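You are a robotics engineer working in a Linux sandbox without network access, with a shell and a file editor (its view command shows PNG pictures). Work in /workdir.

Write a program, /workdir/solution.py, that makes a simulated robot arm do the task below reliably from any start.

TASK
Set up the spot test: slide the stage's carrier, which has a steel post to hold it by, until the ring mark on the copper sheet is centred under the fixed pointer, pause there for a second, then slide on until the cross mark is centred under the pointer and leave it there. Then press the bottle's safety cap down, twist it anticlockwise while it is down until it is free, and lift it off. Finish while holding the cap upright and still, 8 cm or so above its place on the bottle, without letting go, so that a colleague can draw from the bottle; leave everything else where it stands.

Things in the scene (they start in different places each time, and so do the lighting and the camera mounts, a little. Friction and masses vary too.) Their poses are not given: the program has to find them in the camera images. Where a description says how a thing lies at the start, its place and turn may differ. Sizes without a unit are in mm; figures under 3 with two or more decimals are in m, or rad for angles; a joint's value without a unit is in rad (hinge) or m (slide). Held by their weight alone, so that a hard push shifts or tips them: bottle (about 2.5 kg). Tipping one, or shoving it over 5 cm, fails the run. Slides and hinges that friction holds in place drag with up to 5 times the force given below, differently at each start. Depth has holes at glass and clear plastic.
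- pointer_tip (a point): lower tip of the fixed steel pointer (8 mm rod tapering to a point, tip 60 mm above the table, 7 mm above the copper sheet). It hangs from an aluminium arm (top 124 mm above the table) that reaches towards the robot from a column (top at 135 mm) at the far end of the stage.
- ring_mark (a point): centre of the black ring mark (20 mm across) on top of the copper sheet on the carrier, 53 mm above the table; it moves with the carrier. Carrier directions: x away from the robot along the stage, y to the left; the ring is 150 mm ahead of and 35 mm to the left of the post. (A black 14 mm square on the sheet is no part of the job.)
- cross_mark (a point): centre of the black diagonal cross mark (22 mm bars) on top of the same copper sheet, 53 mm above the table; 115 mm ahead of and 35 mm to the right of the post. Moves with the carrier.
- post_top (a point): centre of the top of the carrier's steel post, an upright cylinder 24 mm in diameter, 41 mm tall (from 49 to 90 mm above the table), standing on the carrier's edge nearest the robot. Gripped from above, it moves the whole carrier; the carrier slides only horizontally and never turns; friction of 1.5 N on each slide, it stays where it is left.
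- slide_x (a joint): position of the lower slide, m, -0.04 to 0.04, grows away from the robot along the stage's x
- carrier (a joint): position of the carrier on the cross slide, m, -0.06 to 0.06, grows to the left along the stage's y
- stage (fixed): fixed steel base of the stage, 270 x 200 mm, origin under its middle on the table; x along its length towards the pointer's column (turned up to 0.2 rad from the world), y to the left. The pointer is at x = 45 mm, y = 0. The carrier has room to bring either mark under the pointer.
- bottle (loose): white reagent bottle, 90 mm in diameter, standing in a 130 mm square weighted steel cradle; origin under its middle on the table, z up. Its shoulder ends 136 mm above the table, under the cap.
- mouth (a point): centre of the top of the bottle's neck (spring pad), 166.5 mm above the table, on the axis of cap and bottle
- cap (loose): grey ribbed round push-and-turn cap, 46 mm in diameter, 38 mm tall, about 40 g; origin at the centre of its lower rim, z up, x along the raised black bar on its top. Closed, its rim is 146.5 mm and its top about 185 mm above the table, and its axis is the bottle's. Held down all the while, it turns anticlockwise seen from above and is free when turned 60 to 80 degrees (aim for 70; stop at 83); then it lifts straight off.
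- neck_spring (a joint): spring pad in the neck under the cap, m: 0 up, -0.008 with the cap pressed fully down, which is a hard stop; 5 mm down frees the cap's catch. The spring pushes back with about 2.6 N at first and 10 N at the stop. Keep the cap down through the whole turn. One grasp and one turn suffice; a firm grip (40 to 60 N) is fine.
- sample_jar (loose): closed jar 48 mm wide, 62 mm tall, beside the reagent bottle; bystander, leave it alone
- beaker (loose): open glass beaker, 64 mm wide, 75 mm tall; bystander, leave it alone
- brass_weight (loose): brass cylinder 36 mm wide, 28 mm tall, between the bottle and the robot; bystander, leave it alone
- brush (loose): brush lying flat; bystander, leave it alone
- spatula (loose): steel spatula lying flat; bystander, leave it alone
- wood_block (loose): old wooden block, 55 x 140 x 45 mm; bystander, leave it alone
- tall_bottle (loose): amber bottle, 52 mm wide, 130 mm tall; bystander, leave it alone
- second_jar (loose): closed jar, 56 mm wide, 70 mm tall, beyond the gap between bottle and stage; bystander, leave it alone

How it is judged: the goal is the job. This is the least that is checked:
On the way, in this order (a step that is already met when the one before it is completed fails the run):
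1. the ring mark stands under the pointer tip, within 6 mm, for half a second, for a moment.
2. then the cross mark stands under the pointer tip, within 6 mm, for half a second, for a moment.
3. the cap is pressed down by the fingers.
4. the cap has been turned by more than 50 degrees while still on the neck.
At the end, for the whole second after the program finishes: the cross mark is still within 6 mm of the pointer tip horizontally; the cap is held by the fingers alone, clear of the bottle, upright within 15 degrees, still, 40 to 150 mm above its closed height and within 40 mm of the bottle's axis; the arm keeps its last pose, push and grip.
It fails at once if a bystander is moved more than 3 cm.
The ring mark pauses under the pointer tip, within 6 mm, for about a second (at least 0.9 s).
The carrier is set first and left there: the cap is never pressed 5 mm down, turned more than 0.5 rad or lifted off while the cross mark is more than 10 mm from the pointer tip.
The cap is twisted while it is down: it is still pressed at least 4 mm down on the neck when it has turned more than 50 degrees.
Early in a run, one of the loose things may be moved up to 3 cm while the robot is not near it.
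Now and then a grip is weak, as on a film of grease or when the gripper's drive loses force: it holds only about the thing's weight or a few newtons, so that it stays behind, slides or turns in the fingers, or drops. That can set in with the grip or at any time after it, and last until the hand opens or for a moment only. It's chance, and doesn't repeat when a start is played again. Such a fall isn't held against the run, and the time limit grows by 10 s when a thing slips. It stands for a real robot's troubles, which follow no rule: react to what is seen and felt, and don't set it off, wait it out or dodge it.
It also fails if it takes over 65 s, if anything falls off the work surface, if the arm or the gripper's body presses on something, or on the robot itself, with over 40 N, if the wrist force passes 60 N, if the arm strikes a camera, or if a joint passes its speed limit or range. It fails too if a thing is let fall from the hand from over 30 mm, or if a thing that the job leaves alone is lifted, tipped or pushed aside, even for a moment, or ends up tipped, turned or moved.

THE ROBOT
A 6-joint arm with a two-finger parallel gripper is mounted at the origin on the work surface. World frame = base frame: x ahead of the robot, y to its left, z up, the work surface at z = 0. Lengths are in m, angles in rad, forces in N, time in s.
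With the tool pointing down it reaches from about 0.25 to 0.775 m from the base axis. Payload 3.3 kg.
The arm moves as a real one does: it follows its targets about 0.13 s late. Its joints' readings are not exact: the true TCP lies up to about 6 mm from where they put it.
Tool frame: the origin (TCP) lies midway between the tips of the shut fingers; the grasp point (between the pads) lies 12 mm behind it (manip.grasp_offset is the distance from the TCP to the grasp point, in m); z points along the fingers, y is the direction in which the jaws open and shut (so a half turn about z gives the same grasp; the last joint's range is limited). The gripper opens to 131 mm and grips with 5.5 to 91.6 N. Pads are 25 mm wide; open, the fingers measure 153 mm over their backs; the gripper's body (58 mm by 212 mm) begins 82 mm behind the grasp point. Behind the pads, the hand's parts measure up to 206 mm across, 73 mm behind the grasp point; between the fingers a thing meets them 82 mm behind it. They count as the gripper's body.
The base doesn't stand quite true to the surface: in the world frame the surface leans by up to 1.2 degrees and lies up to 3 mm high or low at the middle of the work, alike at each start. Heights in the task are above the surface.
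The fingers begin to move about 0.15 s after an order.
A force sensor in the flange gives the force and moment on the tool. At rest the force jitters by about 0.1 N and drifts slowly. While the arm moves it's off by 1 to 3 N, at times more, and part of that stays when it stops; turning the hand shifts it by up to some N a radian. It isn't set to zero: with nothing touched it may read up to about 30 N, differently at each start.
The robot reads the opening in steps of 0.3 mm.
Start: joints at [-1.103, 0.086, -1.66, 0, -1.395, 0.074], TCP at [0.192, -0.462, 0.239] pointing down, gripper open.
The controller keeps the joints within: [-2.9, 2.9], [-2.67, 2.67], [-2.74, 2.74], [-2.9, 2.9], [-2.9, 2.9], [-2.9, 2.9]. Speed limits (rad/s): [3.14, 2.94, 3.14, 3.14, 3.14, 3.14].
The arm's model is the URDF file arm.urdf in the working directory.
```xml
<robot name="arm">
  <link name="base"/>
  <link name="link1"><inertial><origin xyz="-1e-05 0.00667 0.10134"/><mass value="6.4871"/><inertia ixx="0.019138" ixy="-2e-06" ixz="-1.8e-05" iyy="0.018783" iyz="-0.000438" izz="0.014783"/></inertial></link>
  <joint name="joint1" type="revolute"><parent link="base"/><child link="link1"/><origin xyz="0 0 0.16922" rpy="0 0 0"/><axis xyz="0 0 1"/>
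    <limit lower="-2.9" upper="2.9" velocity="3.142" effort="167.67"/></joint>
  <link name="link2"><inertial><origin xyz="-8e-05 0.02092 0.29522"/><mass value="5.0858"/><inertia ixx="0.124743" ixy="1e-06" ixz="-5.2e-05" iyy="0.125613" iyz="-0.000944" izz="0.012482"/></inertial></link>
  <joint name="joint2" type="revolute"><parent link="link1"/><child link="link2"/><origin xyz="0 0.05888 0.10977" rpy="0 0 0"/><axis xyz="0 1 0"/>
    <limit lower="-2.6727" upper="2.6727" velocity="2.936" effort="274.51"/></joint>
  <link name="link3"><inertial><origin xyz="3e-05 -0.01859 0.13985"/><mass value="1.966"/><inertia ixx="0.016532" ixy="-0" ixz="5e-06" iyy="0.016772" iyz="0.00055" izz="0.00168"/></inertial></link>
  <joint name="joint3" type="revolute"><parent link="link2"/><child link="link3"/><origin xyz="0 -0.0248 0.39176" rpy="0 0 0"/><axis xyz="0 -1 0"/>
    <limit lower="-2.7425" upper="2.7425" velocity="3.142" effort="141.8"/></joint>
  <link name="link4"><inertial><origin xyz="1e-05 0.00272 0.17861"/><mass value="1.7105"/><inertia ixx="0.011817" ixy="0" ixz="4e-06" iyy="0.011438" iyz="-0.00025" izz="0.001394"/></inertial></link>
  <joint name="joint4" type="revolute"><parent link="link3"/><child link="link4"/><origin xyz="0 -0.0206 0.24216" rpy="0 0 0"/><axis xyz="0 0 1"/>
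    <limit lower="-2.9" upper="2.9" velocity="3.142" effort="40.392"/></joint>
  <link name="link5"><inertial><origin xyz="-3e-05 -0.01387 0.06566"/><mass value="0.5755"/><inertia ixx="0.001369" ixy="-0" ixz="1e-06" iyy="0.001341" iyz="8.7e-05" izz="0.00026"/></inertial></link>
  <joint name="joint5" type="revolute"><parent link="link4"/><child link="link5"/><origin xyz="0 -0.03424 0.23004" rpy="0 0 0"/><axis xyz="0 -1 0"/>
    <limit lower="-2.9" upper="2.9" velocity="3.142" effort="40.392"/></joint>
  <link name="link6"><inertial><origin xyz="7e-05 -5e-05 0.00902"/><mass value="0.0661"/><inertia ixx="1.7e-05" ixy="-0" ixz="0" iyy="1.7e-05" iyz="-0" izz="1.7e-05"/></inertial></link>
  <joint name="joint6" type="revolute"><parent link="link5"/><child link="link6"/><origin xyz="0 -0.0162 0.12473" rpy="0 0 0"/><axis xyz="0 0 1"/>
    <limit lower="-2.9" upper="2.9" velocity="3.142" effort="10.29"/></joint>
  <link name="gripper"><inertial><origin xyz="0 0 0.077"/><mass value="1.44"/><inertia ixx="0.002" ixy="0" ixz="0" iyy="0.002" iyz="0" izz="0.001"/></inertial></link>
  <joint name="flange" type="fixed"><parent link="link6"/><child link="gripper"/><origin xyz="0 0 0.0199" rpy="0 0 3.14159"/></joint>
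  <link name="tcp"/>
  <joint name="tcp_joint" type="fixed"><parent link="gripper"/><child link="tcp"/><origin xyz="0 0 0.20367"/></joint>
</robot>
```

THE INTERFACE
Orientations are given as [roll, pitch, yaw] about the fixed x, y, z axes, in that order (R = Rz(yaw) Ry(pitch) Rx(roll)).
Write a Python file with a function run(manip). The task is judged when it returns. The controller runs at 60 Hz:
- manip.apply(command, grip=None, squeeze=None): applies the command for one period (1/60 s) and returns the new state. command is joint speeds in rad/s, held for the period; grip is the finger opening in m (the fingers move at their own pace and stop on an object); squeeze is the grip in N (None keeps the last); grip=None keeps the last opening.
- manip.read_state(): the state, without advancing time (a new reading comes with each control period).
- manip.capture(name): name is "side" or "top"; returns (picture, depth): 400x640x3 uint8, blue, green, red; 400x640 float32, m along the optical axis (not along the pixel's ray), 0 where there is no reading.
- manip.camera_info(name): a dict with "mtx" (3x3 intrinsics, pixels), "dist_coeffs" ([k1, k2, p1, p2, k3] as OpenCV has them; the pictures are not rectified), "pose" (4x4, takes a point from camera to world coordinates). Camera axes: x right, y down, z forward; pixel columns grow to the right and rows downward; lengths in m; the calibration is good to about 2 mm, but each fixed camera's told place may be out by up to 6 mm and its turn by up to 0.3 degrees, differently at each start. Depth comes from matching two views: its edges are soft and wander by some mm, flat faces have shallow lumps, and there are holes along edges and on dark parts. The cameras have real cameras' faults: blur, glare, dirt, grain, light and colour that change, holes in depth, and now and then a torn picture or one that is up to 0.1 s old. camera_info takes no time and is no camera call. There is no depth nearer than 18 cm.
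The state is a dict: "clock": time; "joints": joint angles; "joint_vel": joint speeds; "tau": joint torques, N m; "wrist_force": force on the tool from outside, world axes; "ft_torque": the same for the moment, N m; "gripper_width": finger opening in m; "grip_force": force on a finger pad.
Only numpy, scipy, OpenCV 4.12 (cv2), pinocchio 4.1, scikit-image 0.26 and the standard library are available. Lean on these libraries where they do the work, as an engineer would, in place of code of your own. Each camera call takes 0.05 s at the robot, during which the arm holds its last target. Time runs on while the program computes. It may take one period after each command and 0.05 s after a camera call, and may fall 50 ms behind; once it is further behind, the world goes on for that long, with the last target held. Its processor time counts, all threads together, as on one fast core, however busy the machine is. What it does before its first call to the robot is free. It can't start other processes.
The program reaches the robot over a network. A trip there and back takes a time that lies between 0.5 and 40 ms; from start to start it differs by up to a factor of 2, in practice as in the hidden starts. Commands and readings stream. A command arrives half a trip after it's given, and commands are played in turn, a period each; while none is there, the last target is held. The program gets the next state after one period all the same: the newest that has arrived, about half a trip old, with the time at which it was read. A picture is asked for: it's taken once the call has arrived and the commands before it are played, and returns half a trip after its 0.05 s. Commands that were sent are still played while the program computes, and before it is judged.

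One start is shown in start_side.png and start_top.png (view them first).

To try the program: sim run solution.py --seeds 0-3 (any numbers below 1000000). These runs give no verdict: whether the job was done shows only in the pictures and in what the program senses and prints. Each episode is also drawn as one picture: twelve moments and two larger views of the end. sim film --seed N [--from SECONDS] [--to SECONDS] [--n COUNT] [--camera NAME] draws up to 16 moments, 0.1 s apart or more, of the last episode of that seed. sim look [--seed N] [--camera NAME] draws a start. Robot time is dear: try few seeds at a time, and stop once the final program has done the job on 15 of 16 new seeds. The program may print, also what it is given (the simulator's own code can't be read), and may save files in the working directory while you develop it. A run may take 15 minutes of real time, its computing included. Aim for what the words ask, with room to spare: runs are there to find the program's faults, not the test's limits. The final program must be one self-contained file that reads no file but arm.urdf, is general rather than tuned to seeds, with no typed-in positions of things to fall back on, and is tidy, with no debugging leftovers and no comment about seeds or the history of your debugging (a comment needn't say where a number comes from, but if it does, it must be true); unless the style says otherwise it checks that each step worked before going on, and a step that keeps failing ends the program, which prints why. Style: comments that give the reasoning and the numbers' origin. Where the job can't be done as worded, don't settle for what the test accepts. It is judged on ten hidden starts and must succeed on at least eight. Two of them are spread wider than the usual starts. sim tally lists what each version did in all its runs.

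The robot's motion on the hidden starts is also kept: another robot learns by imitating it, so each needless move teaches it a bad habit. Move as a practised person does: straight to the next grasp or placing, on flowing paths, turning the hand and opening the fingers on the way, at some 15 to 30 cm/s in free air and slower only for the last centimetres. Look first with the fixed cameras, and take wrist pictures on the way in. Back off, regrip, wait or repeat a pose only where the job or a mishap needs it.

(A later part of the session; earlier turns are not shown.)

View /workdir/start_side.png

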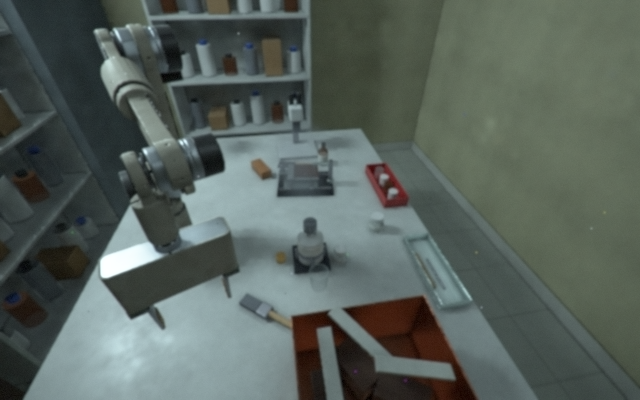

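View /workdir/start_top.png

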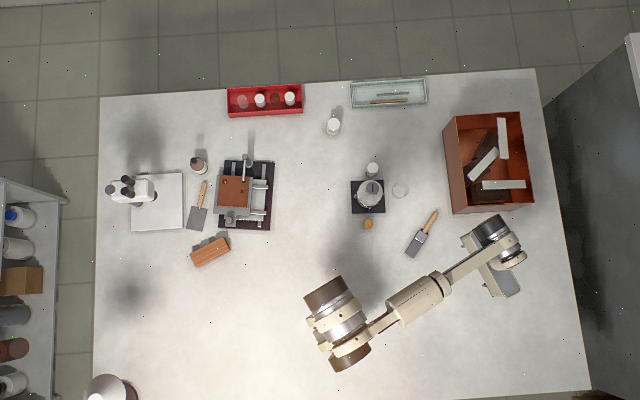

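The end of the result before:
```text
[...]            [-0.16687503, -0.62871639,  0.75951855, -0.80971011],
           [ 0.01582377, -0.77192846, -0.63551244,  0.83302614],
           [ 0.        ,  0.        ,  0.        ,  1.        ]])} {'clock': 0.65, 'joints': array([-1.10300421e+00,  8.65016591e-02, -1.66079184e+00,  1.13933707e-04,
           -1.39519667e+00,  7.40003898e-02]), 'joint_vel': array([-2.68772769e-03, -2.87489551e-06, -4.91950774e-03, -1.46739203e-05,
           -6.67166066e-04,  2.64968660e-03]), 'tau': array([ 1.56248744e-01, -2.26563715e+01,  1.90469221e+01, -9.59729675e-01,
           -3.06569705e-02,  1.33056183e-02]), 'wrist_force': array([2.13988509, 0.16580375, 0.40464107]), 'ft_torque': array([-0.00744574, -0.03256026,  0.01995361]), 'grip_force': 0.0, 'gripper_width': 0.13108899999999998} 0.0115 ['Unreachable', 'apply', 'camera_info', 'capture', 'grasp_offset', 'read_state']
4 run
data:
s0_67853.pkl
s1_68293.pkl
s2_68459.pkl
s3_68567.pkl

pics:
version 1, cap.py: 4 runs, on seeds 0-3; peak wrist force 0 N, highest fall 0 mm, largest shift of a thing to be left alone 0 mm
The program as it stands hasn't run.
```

```bash
cd /workdir; cat > v1.py <<'E'
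import pickle,glob,cv2,numpy as np
fs=sorted(glob.glob('data/s*.pkl'))
rows=[]
for f in fs:
    d=pickle.load(open(f,'rb'))
    im=np.median([a[0] for a in d['top']],0).astype('u1')
    rows.append(cv2.resize(im[60:300,140:460],None,fx=3,fy=3,interpolation=cv2.INTER_CUBIC))
cv2.imwrite('pics/a.png',np.vstack([np.hstack(rows[:2]),np.hstack(rows[2:])]))
d=pickle.load(open(fs[0],'rb'))
def ortho(d,n,z,x0,x1,y0,y1,res=0.001,k=None):
    I=d[n+'_info'];T=np.linalg.inv(I['pose'])
    X,Y=np.meshgrid(np.arange(x1,x0,-res),np.arange(y1,y0,-res),indexing='ij')
    P=np.stack([X,Y,X*0+z],-1)@T[:3,:3].T+T[:3,3]
    uv=P@I['mtx'].T;uv=(uv[...,:2]/uv[...,2:]).astype('f4')
    im=np.median([a[0] for a in d[n]],0).astype('u1') if k is None else d[n][k][0]
    return cv2.remap(im,uv[...,0],uv[...,1],cv2.INTER_CUBIC)
E
python3 v1.py
```

View /workdir/pics/a.png

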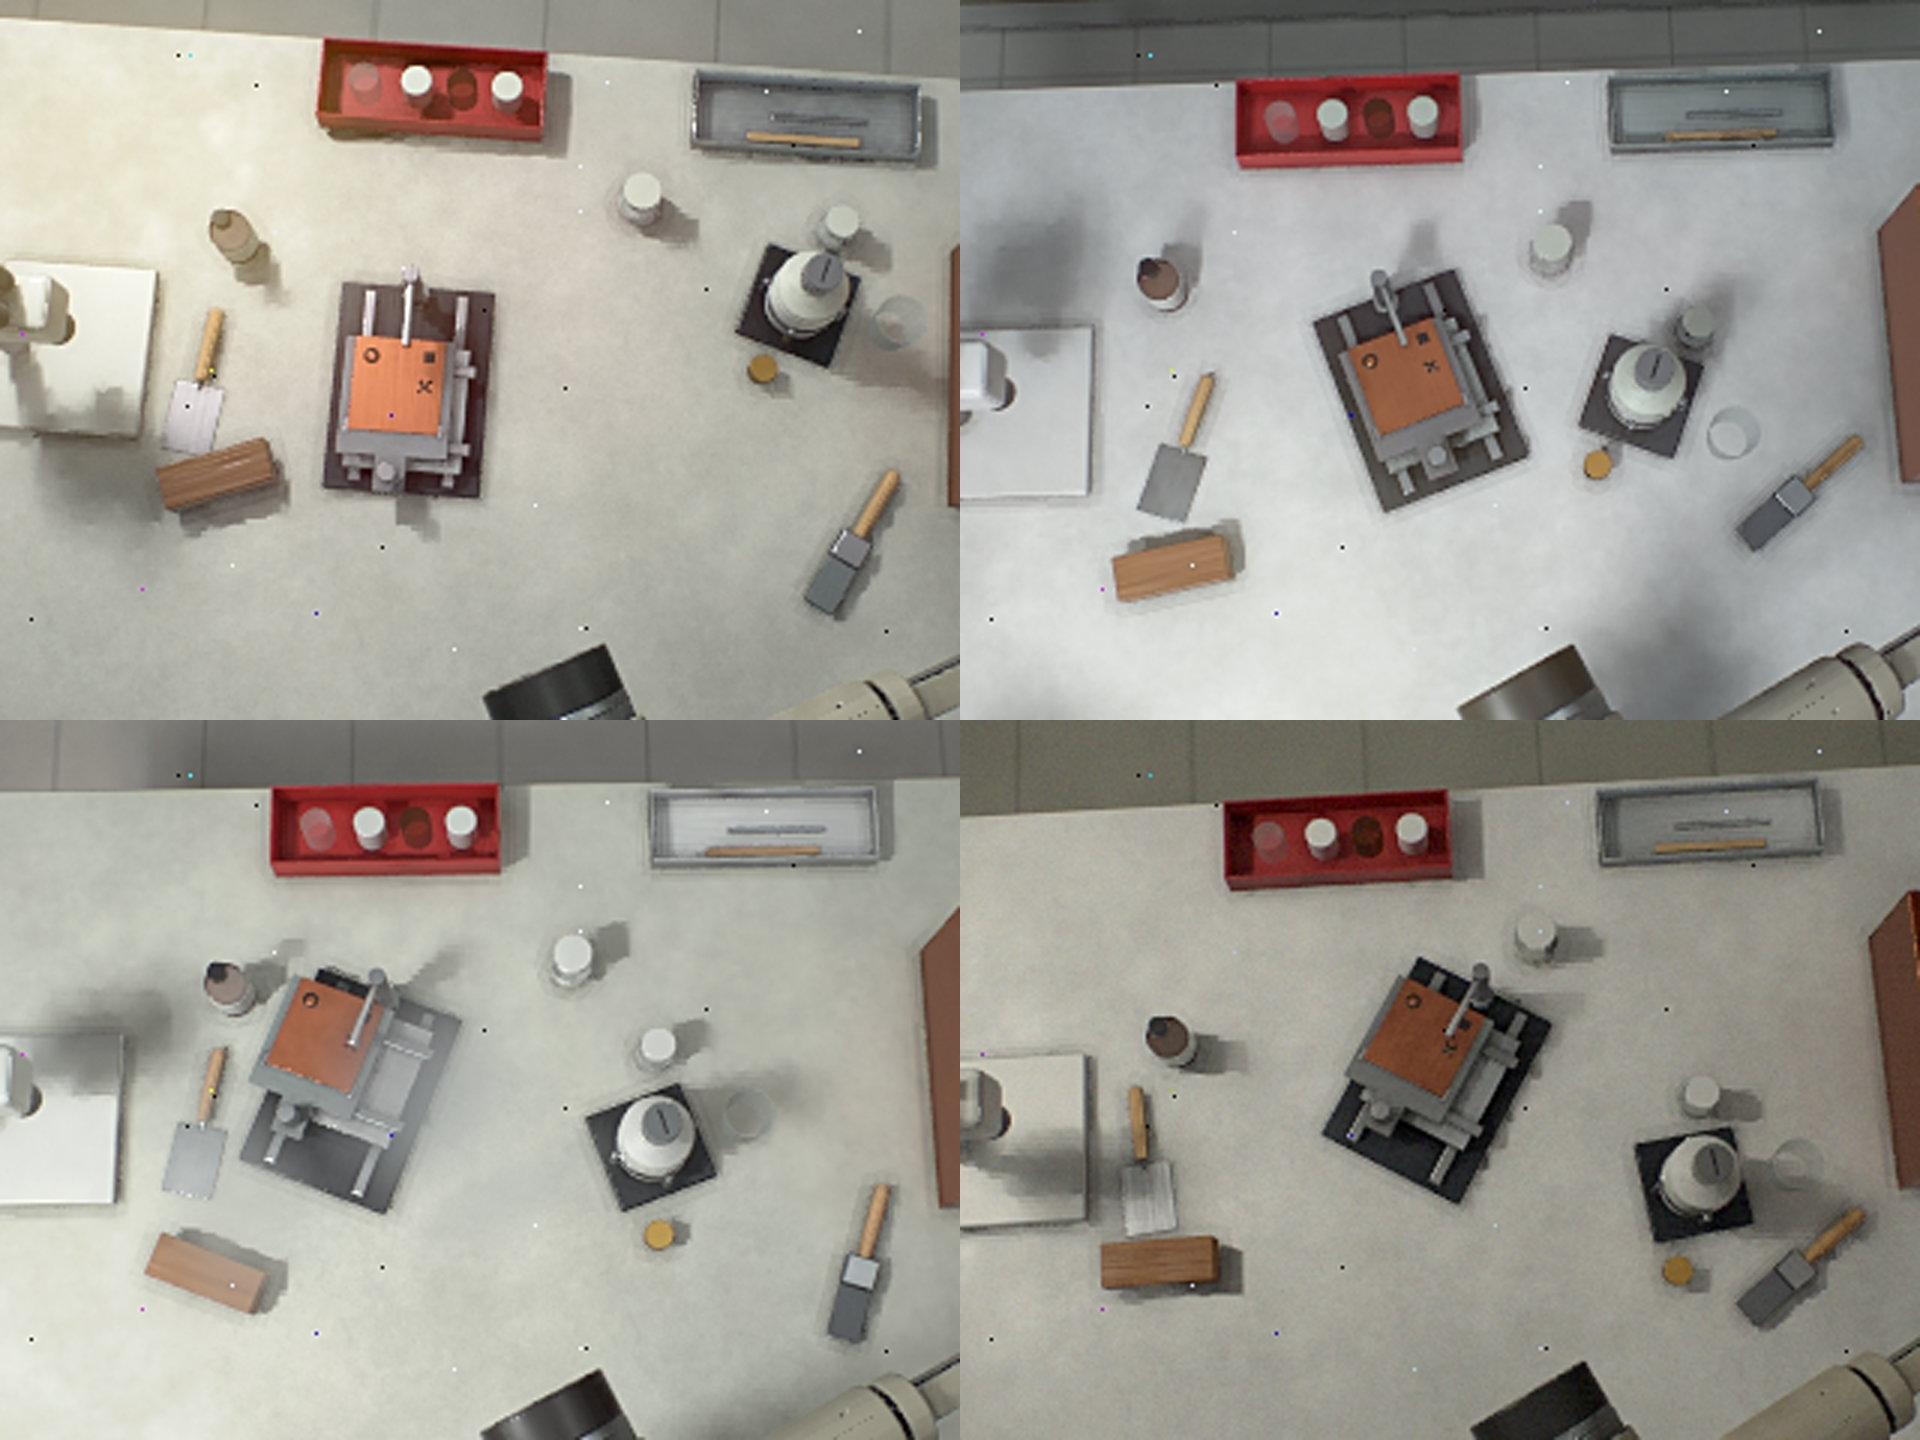

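```bash
cd /workdir; cat > lib.py <<'E'
import pickle,glob,cv2,numpy as np
def load(f): return pickle.load(open(f,'rb'))
def ortho(d,n,z,x0,x1,y0,y1,res=0.001,k=None):
    I=d[n+'_info'];T=np.linalg.inv(I['pose'])
    X,Y=np.meshgrid(np.arange(x1,x0,-res),np.arange(y1,y0,-res),indexing='ij')
    P=np.stack([X,Y,X*0+z],-1)@T[:3,:3].T+T[:3,3]
    uv=P@I['mtx'].T;uv=(uv[...,:2]/uv[...,2:]).astype('f4')
    im=np.median([a[0] for a in d[n]],0).astype('u1') if k is None else d[n][k][0]
    return cv2.remap(im,uv[...,0],uv[...,1],cv2.INTER_CUBIC)
def cloud(d,n,k=None):
    I=d[n+'_info']
    if k is None:
        D=np.array([a[1] for a in d[n]]);D[D==0]=np.nan
        D=np.nanmedian(D,0)
    else:
        D=d[n][k][1].copy();D[D==0]=np.nan
    v,u=np.mgrid[:400,:640]
    r=np.stack([u,v,u*0+1],-1)@np.linalg.inv(I['mtx']).T
    return (r*D[...,None])@I['pose'][:3,:3].T+I['pose'][:3,3]
E
cat > v2.py <<'E'
from lib import *
import warnings;warnings.simplefilter('ignore')
fs=sorted(glob.glob('data/s*.pkl'))
rows=[];r2=[]
for f in fs:
    d=load(f)
    P=cloud(d,'top')
    h=cv2.applyColorMap(np.clip((np.nan_to_num(P[...,2],nan=-1)+.02)/.22*255,0,255).astype('u1'),cv2.COLORMAP_TURBO);h[np.isnan(P[...,2])]=0
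    rows.append(cv2.resize(h[60:300,140:460],None,fx=3,fy=3,interpolation=cv2.INTER_NEAREST))
    P=cloud(d,'side')
    h=cv2.applyColorMap(np.clip((np.nan_to_num(P[...,2],nan=-1)+.02)/.22*255,0,255).astype('u1'),cv2.COLORMAP_TURBO);h[np.isnan(P[...,2])]=0
    im=np.median([a[0] for a in d['side']],0).astype('u1')
    r2.append(np.hstack([cv2.resize(a[120:320,250:390],None,fx=3.4,fy=3.4,interpolation=i) for a,i in((im,2),(h,0))]))
cv2.imwrite('pics/a.png',np.vstack([np.hstack(rows[:2]),np.hstack(rows[2:])]))
cv2.imwrite('pics/b.png',np.vstack([np.hstack(r2[:2]),np.hstack(r2[2:])]))
E
python3 v2.py
```

View /workdir/pics/a.png

View /workdir/pics/b.png

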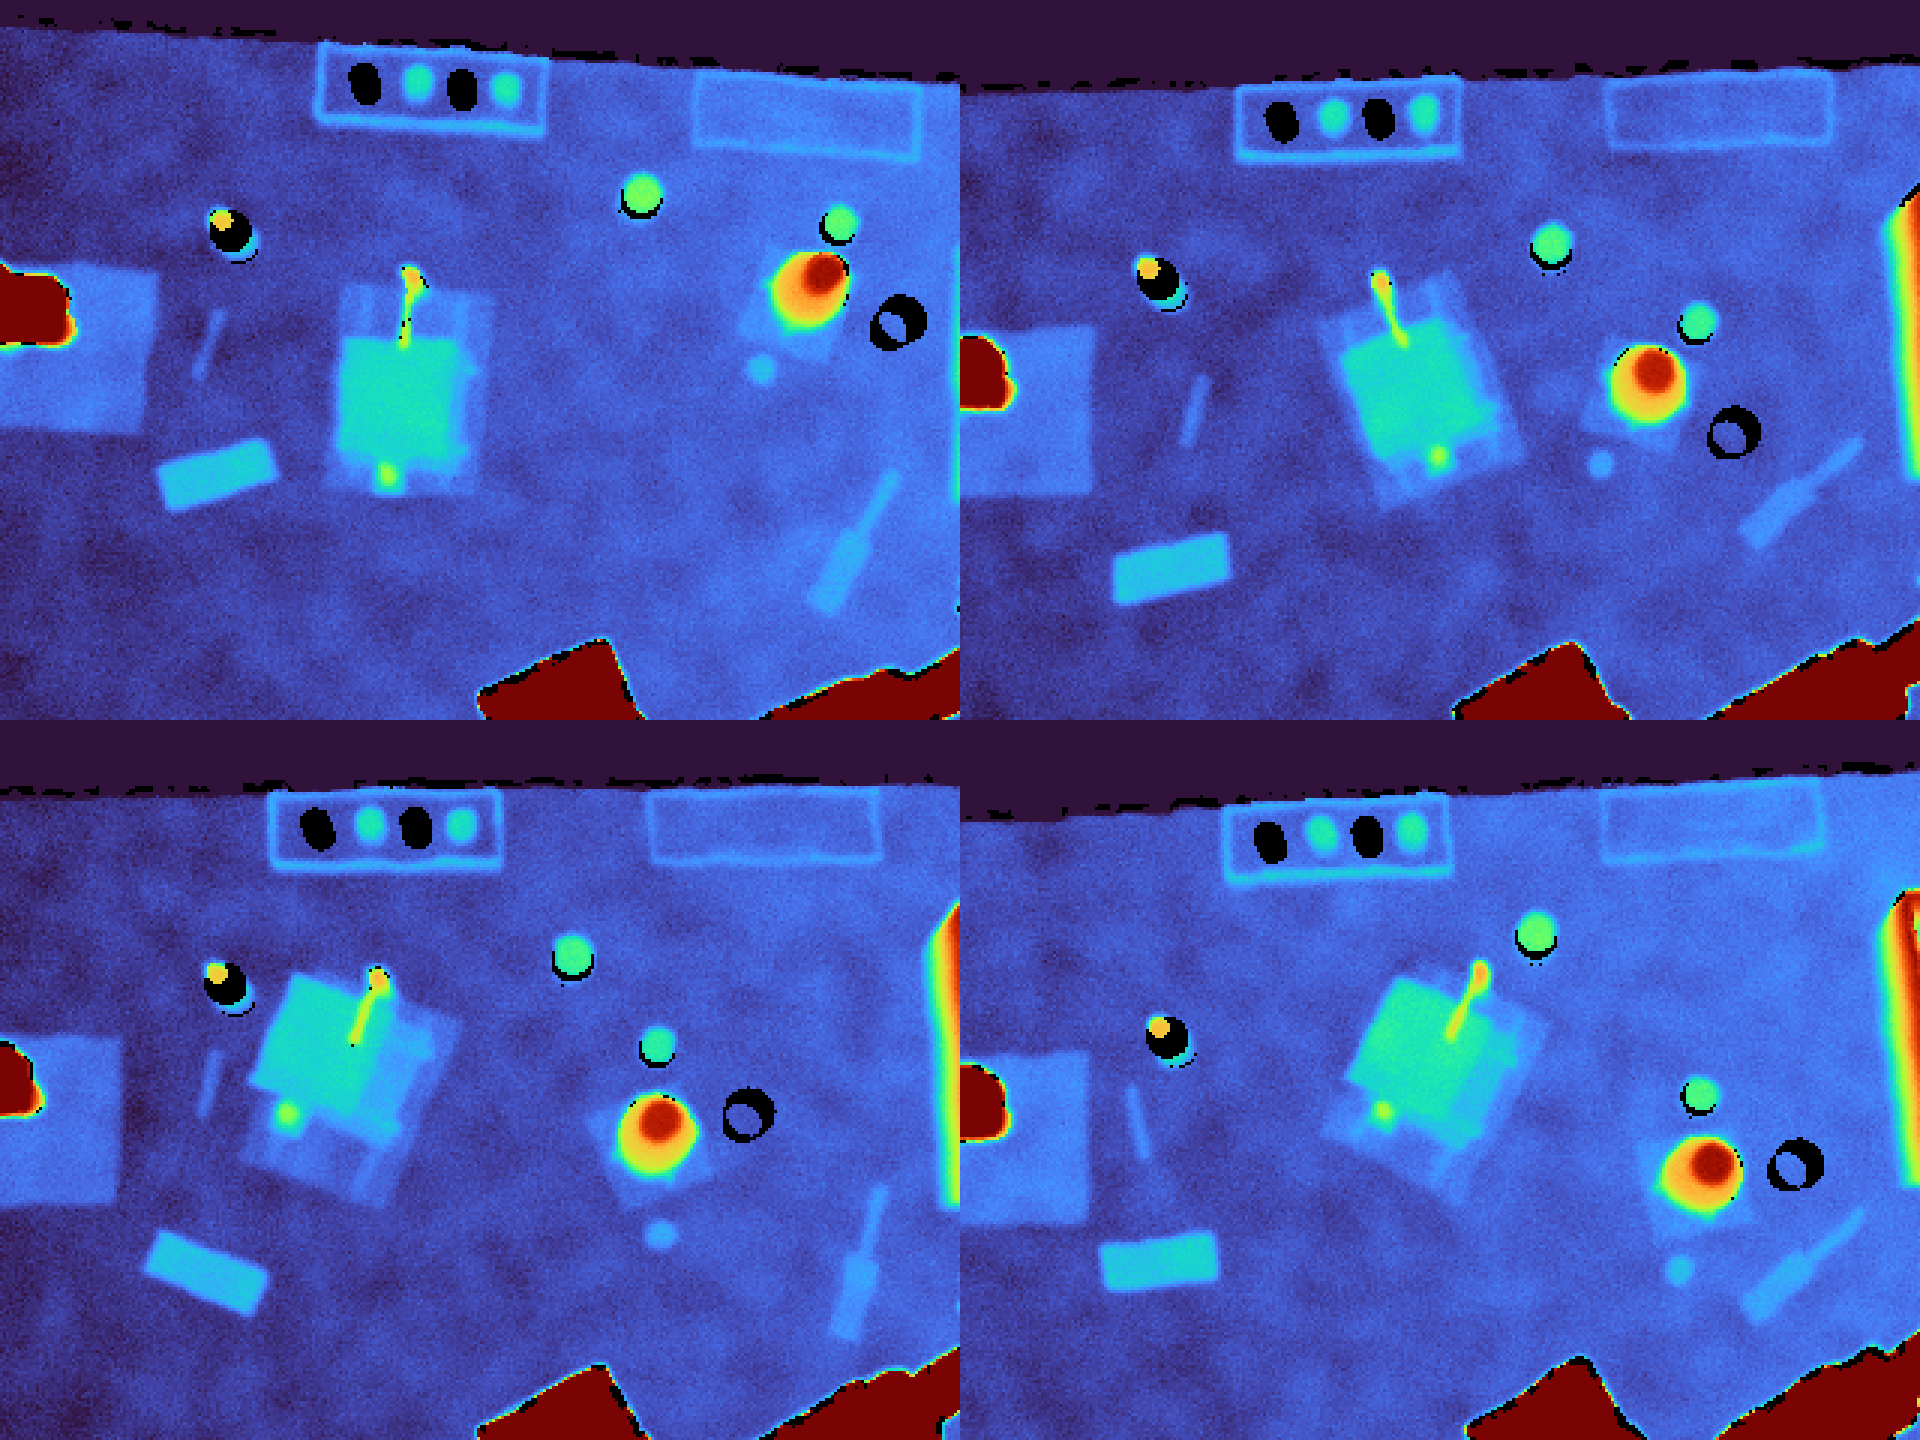

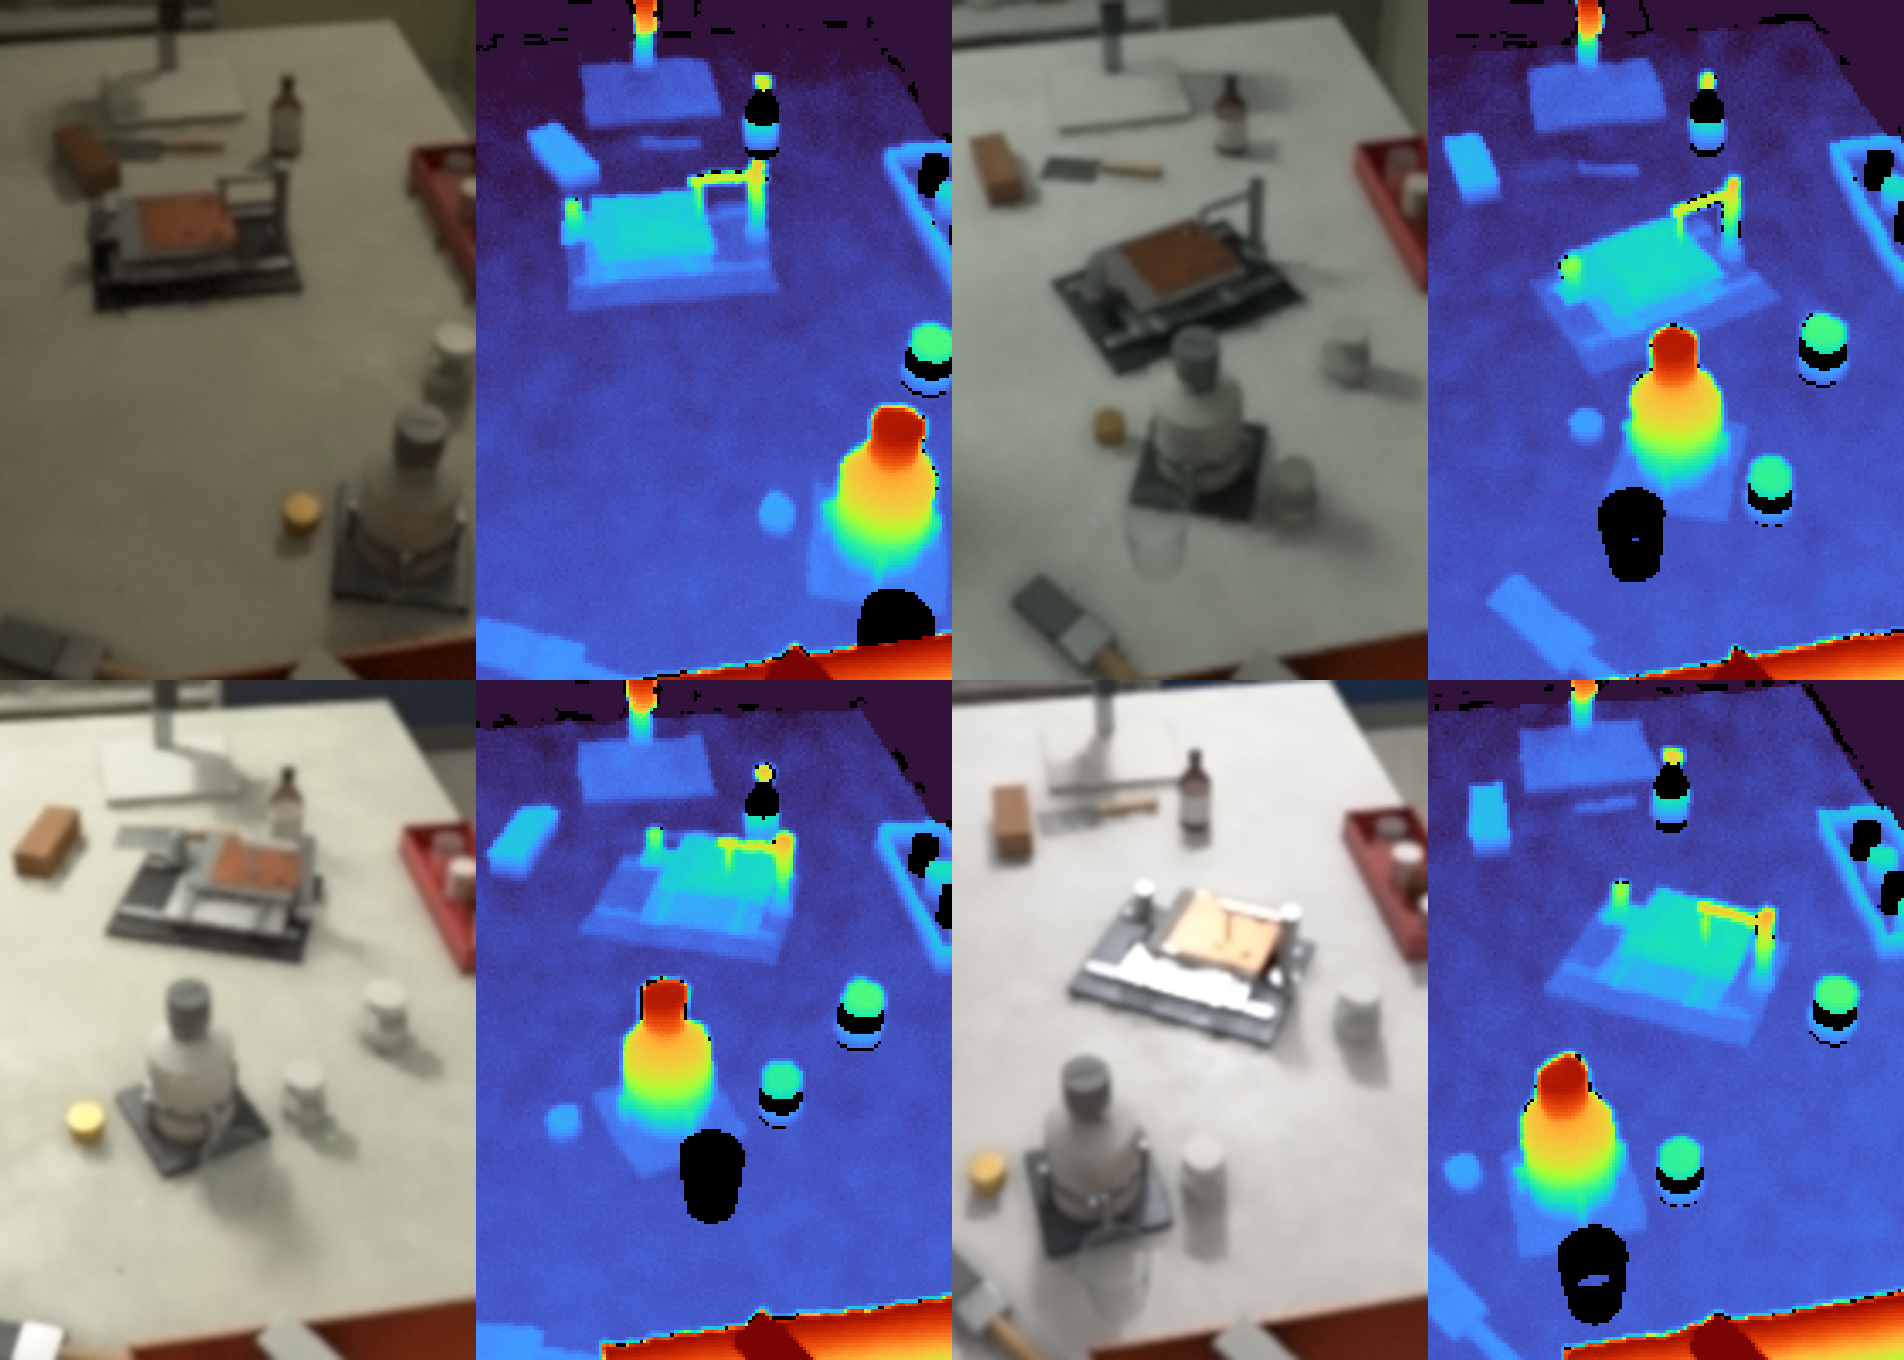

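```bash
cd /workdir; cat > v3.py <<'E'
from lib import *
import warnings;warnings.simplefilter('ignore')
fs=sorted(glob.glob('data/s*.pkl'))
rows=[]
for f in fs:
    d=load(f)
    for n in('top','side'):
        P=cloud(d,n).reshape(-1,3)
        P=P[(P[:,0]>.2)&(P[:,0]<.85)&(abs(P[:,1])<.55)&(abs(P[:,2])<.03)]
        for t in(.02,.01,.006,.005,.005):
            A=np.c_[P[:,:2]-[.55,0],np.ones(len(P))]
            if t==.02: w=np.ones(len(P),bool)
            c=np.linalg.lstsq(A[w],P[w,2],rcond=None)[0]; w=abs(A@c-P[:,2])<t
        print(f,n,c.round(4),np.std((A@c-P[:,2])[w]))
    P=cloud(d,'top');im=d['top'][0][0].astype(float)
    m=(im[...,2]>1.5*im[...,0])&(abs(P[...,2]-.053)<.012)&(P[...,0]>.45)&(P[...,0]<.8)&(P[...,1]<.4)&(P[...,1]>-.1)
    c=np.median(P[m],0);print(c)
    rows.append(ortho(d,'top',.053,c[0]-.2,c[0]+.18,c[1]-.22,c[1]+.16,res=.0005))
rows=[r[:750,:750] for r in rows]
cv2.imwrite('pics/a.png',np.vstack([np.hstack(rows[:2]),np.hstack(rows[2:])]))
E
python3 v3.py
```

View /workdir/pics/a.png

```text
data/s0_67853.pkl top [ 0.0033 -0.0191  0.0021] 0.002448886226347984
data/s0_67853.pkl side [ 0.0058 -0.0216 -0.0041] 0.0015063332921603553
[0.4986531  0.22498714 0.04929737]
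data/s1_68293.pkl top [ 0.0028 -0.0108 -0.0004] 0.0024580261170858626
data/s1_68293.pkl side [ 0.0024 -0.0171 -0.0033] 0.0014972352333783492
[0.53221351 0.1637093  0.04904348]
data/s2_68459.pkl top [ 0.0043 -0.0135 -0.0014] 0.002439299510009287
data/s2_68459.pkl side [ 0.0002 -0.0136 -0.0016] 0.0014938212361032671
[0.61941048 0.30311812 0.04723503]
data/s3_68567.pkl top [ 0.0077 -0.0151  0.0052] 0.0024619374711578423
data/s3_68567.pkl side [ 0.0097 -0.0138 -0.0003] 0.001494695998980752
[0.61729529 0.12340112 0.05559495]
```

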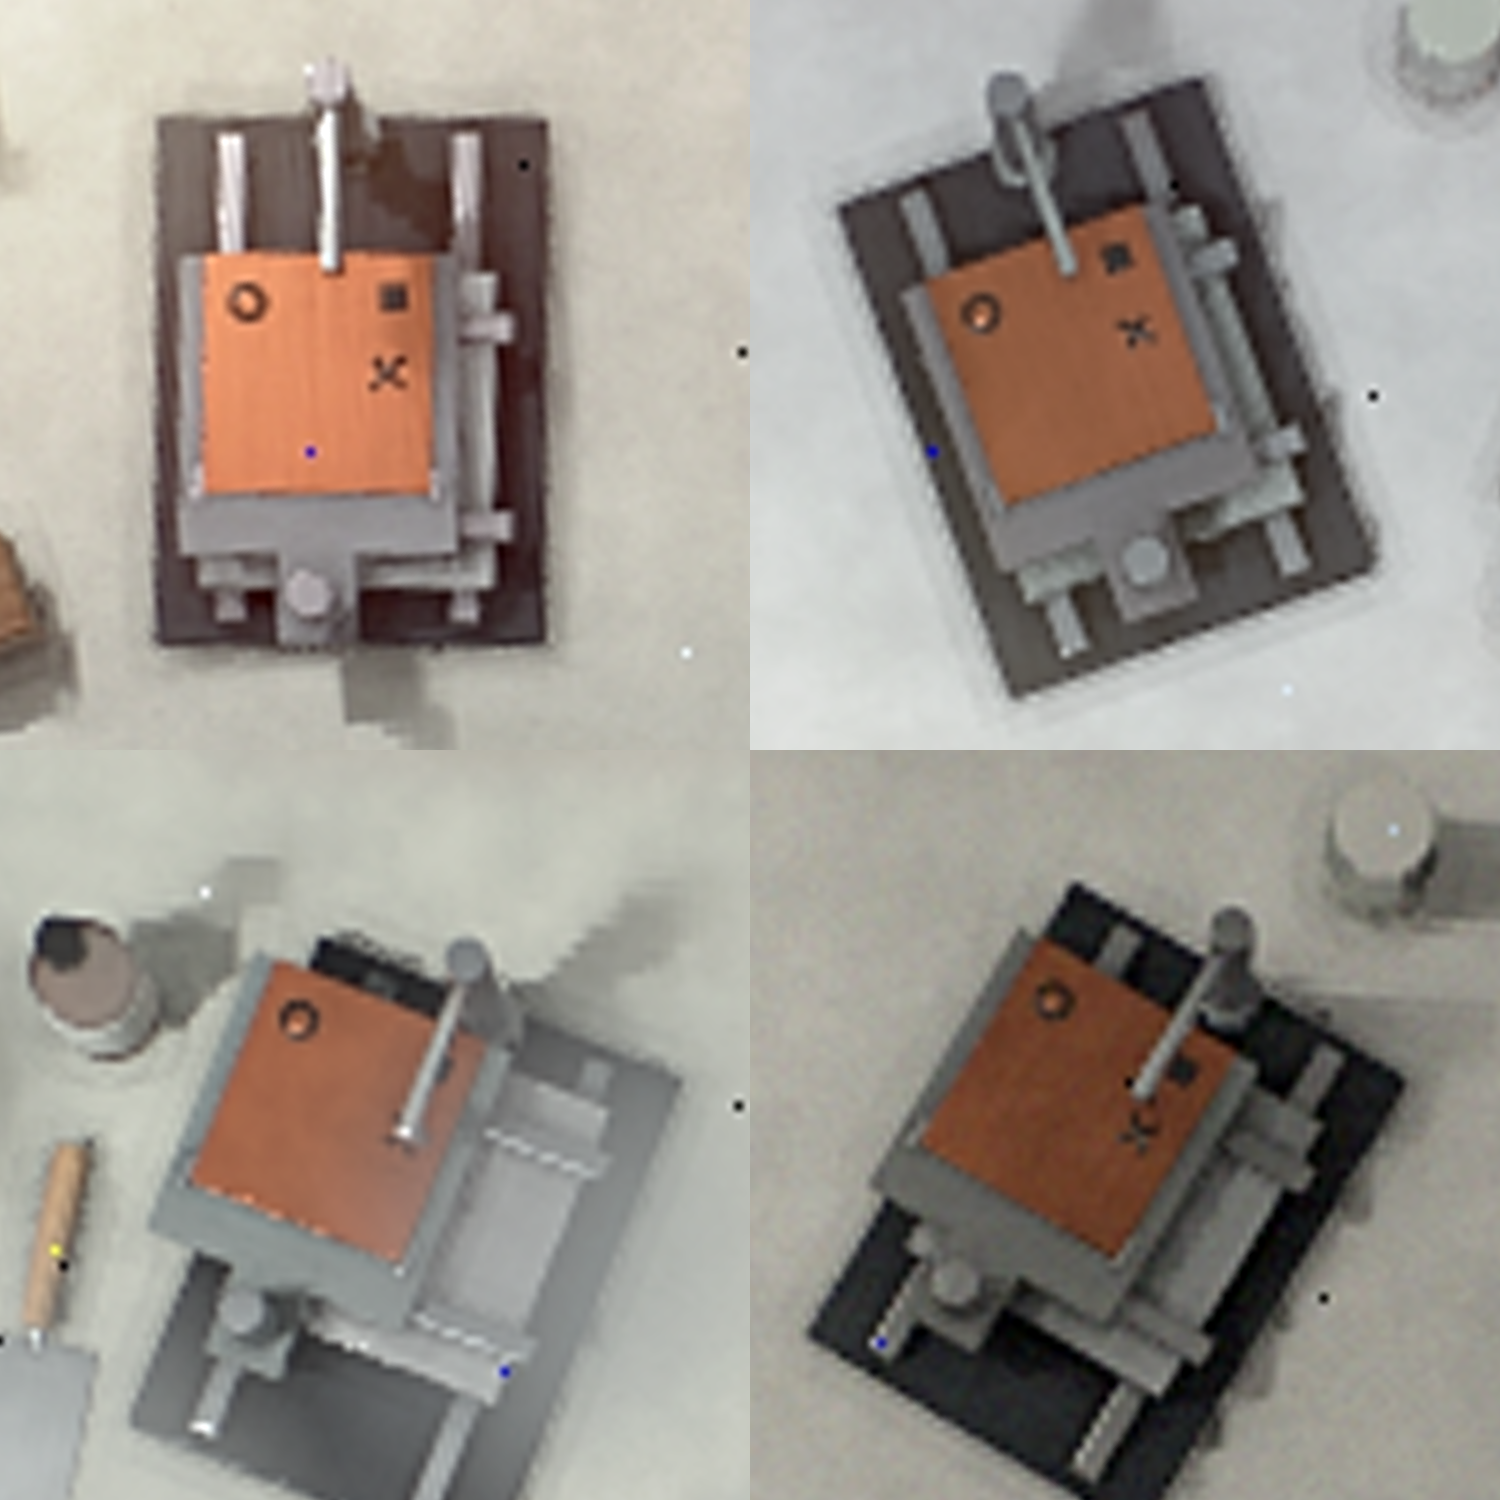

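```bash
cd /workdir; cat > v4.py <<'E'
from lib import *
import pinocchio as pin
import warnings;warnings.simplefilter('ignore')
m=pin.buildModelFromUrdf('arm.urdf');dd=m.createData();fid=m.getFrameId('tcp')
fs=sorted(glob.glob('data/s*.pkl'))
import matplotlib
E
python3 -c "import matplotlib" ; cat > v4.py <<'E'
from lib import *
import pinocchio as pin
import warnings;warnings.simplefilter('ignore')
m=pin.buildModelFromUrdf('arm.urdf');dd=m.createData();fid=m.getFrameId('tcp')
fs=sorted(glob.glob('data/s*.pkl'))
out=[]
for f in fs:
    d=load(f)
    pin.framesForwardKinematics(m,dd,d['state']['joints']);T=dd.oMf[fid].homogeneous.copy()
    if f==fs[0]:print(T.round(3))
    ims=[np.full((480,480,3),255,'u1') for i in range(3)]
    for n,col in(('side',(255,0,0)),('top',(0,0,255))):
        P=(cloud(d,n,1).reshape(-1,3)-T[:3,3])@T[:3,:3]
        P=P[(abs(P[:,0])<.08)&(abs(P[:,1])<.118)&(P[:,2]>-.22)&(P[:,2]<.02)]
        for im,(a,b) in zip(ims,((1,2),(0,2),(1,0))):
            for p in P:
                cv2.circle(im,(int(240+p[a]*2000),int((440 if b==2 else 240)+p[b]*2000)),1 if n=='top' else 0,col,-1)
    for im in ims:
        for k in range(0,480,40): cv2.line(im,(k,0),(k,6),0);cv2.line(im,(0,k),(6,k),0)
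    im=cv2.resize(d['top'][1][0][200:320,430:550],None,fx=4,fy=4,interpolation=2)
    out.append(np.hstack(ims+[im]))
cv2.imwrite('pics/a.png',np.vstack(out))
E
python3 v4.py
```

View /workdir/pics/a.png

```text
[[ 0.384 -0.923 -0.     0.192]
 [-0.923 -0.384  0.001 -0.461]
 [-0.001 -0.    -1.     0.238]
 [ 0.     0.     0.     1.   ]]
Traceback (most recent call last):
  File "<string>", line 1, in <module>
    import matplotlib
ModuleNotFoundError: No module named 'matplotlib'
```

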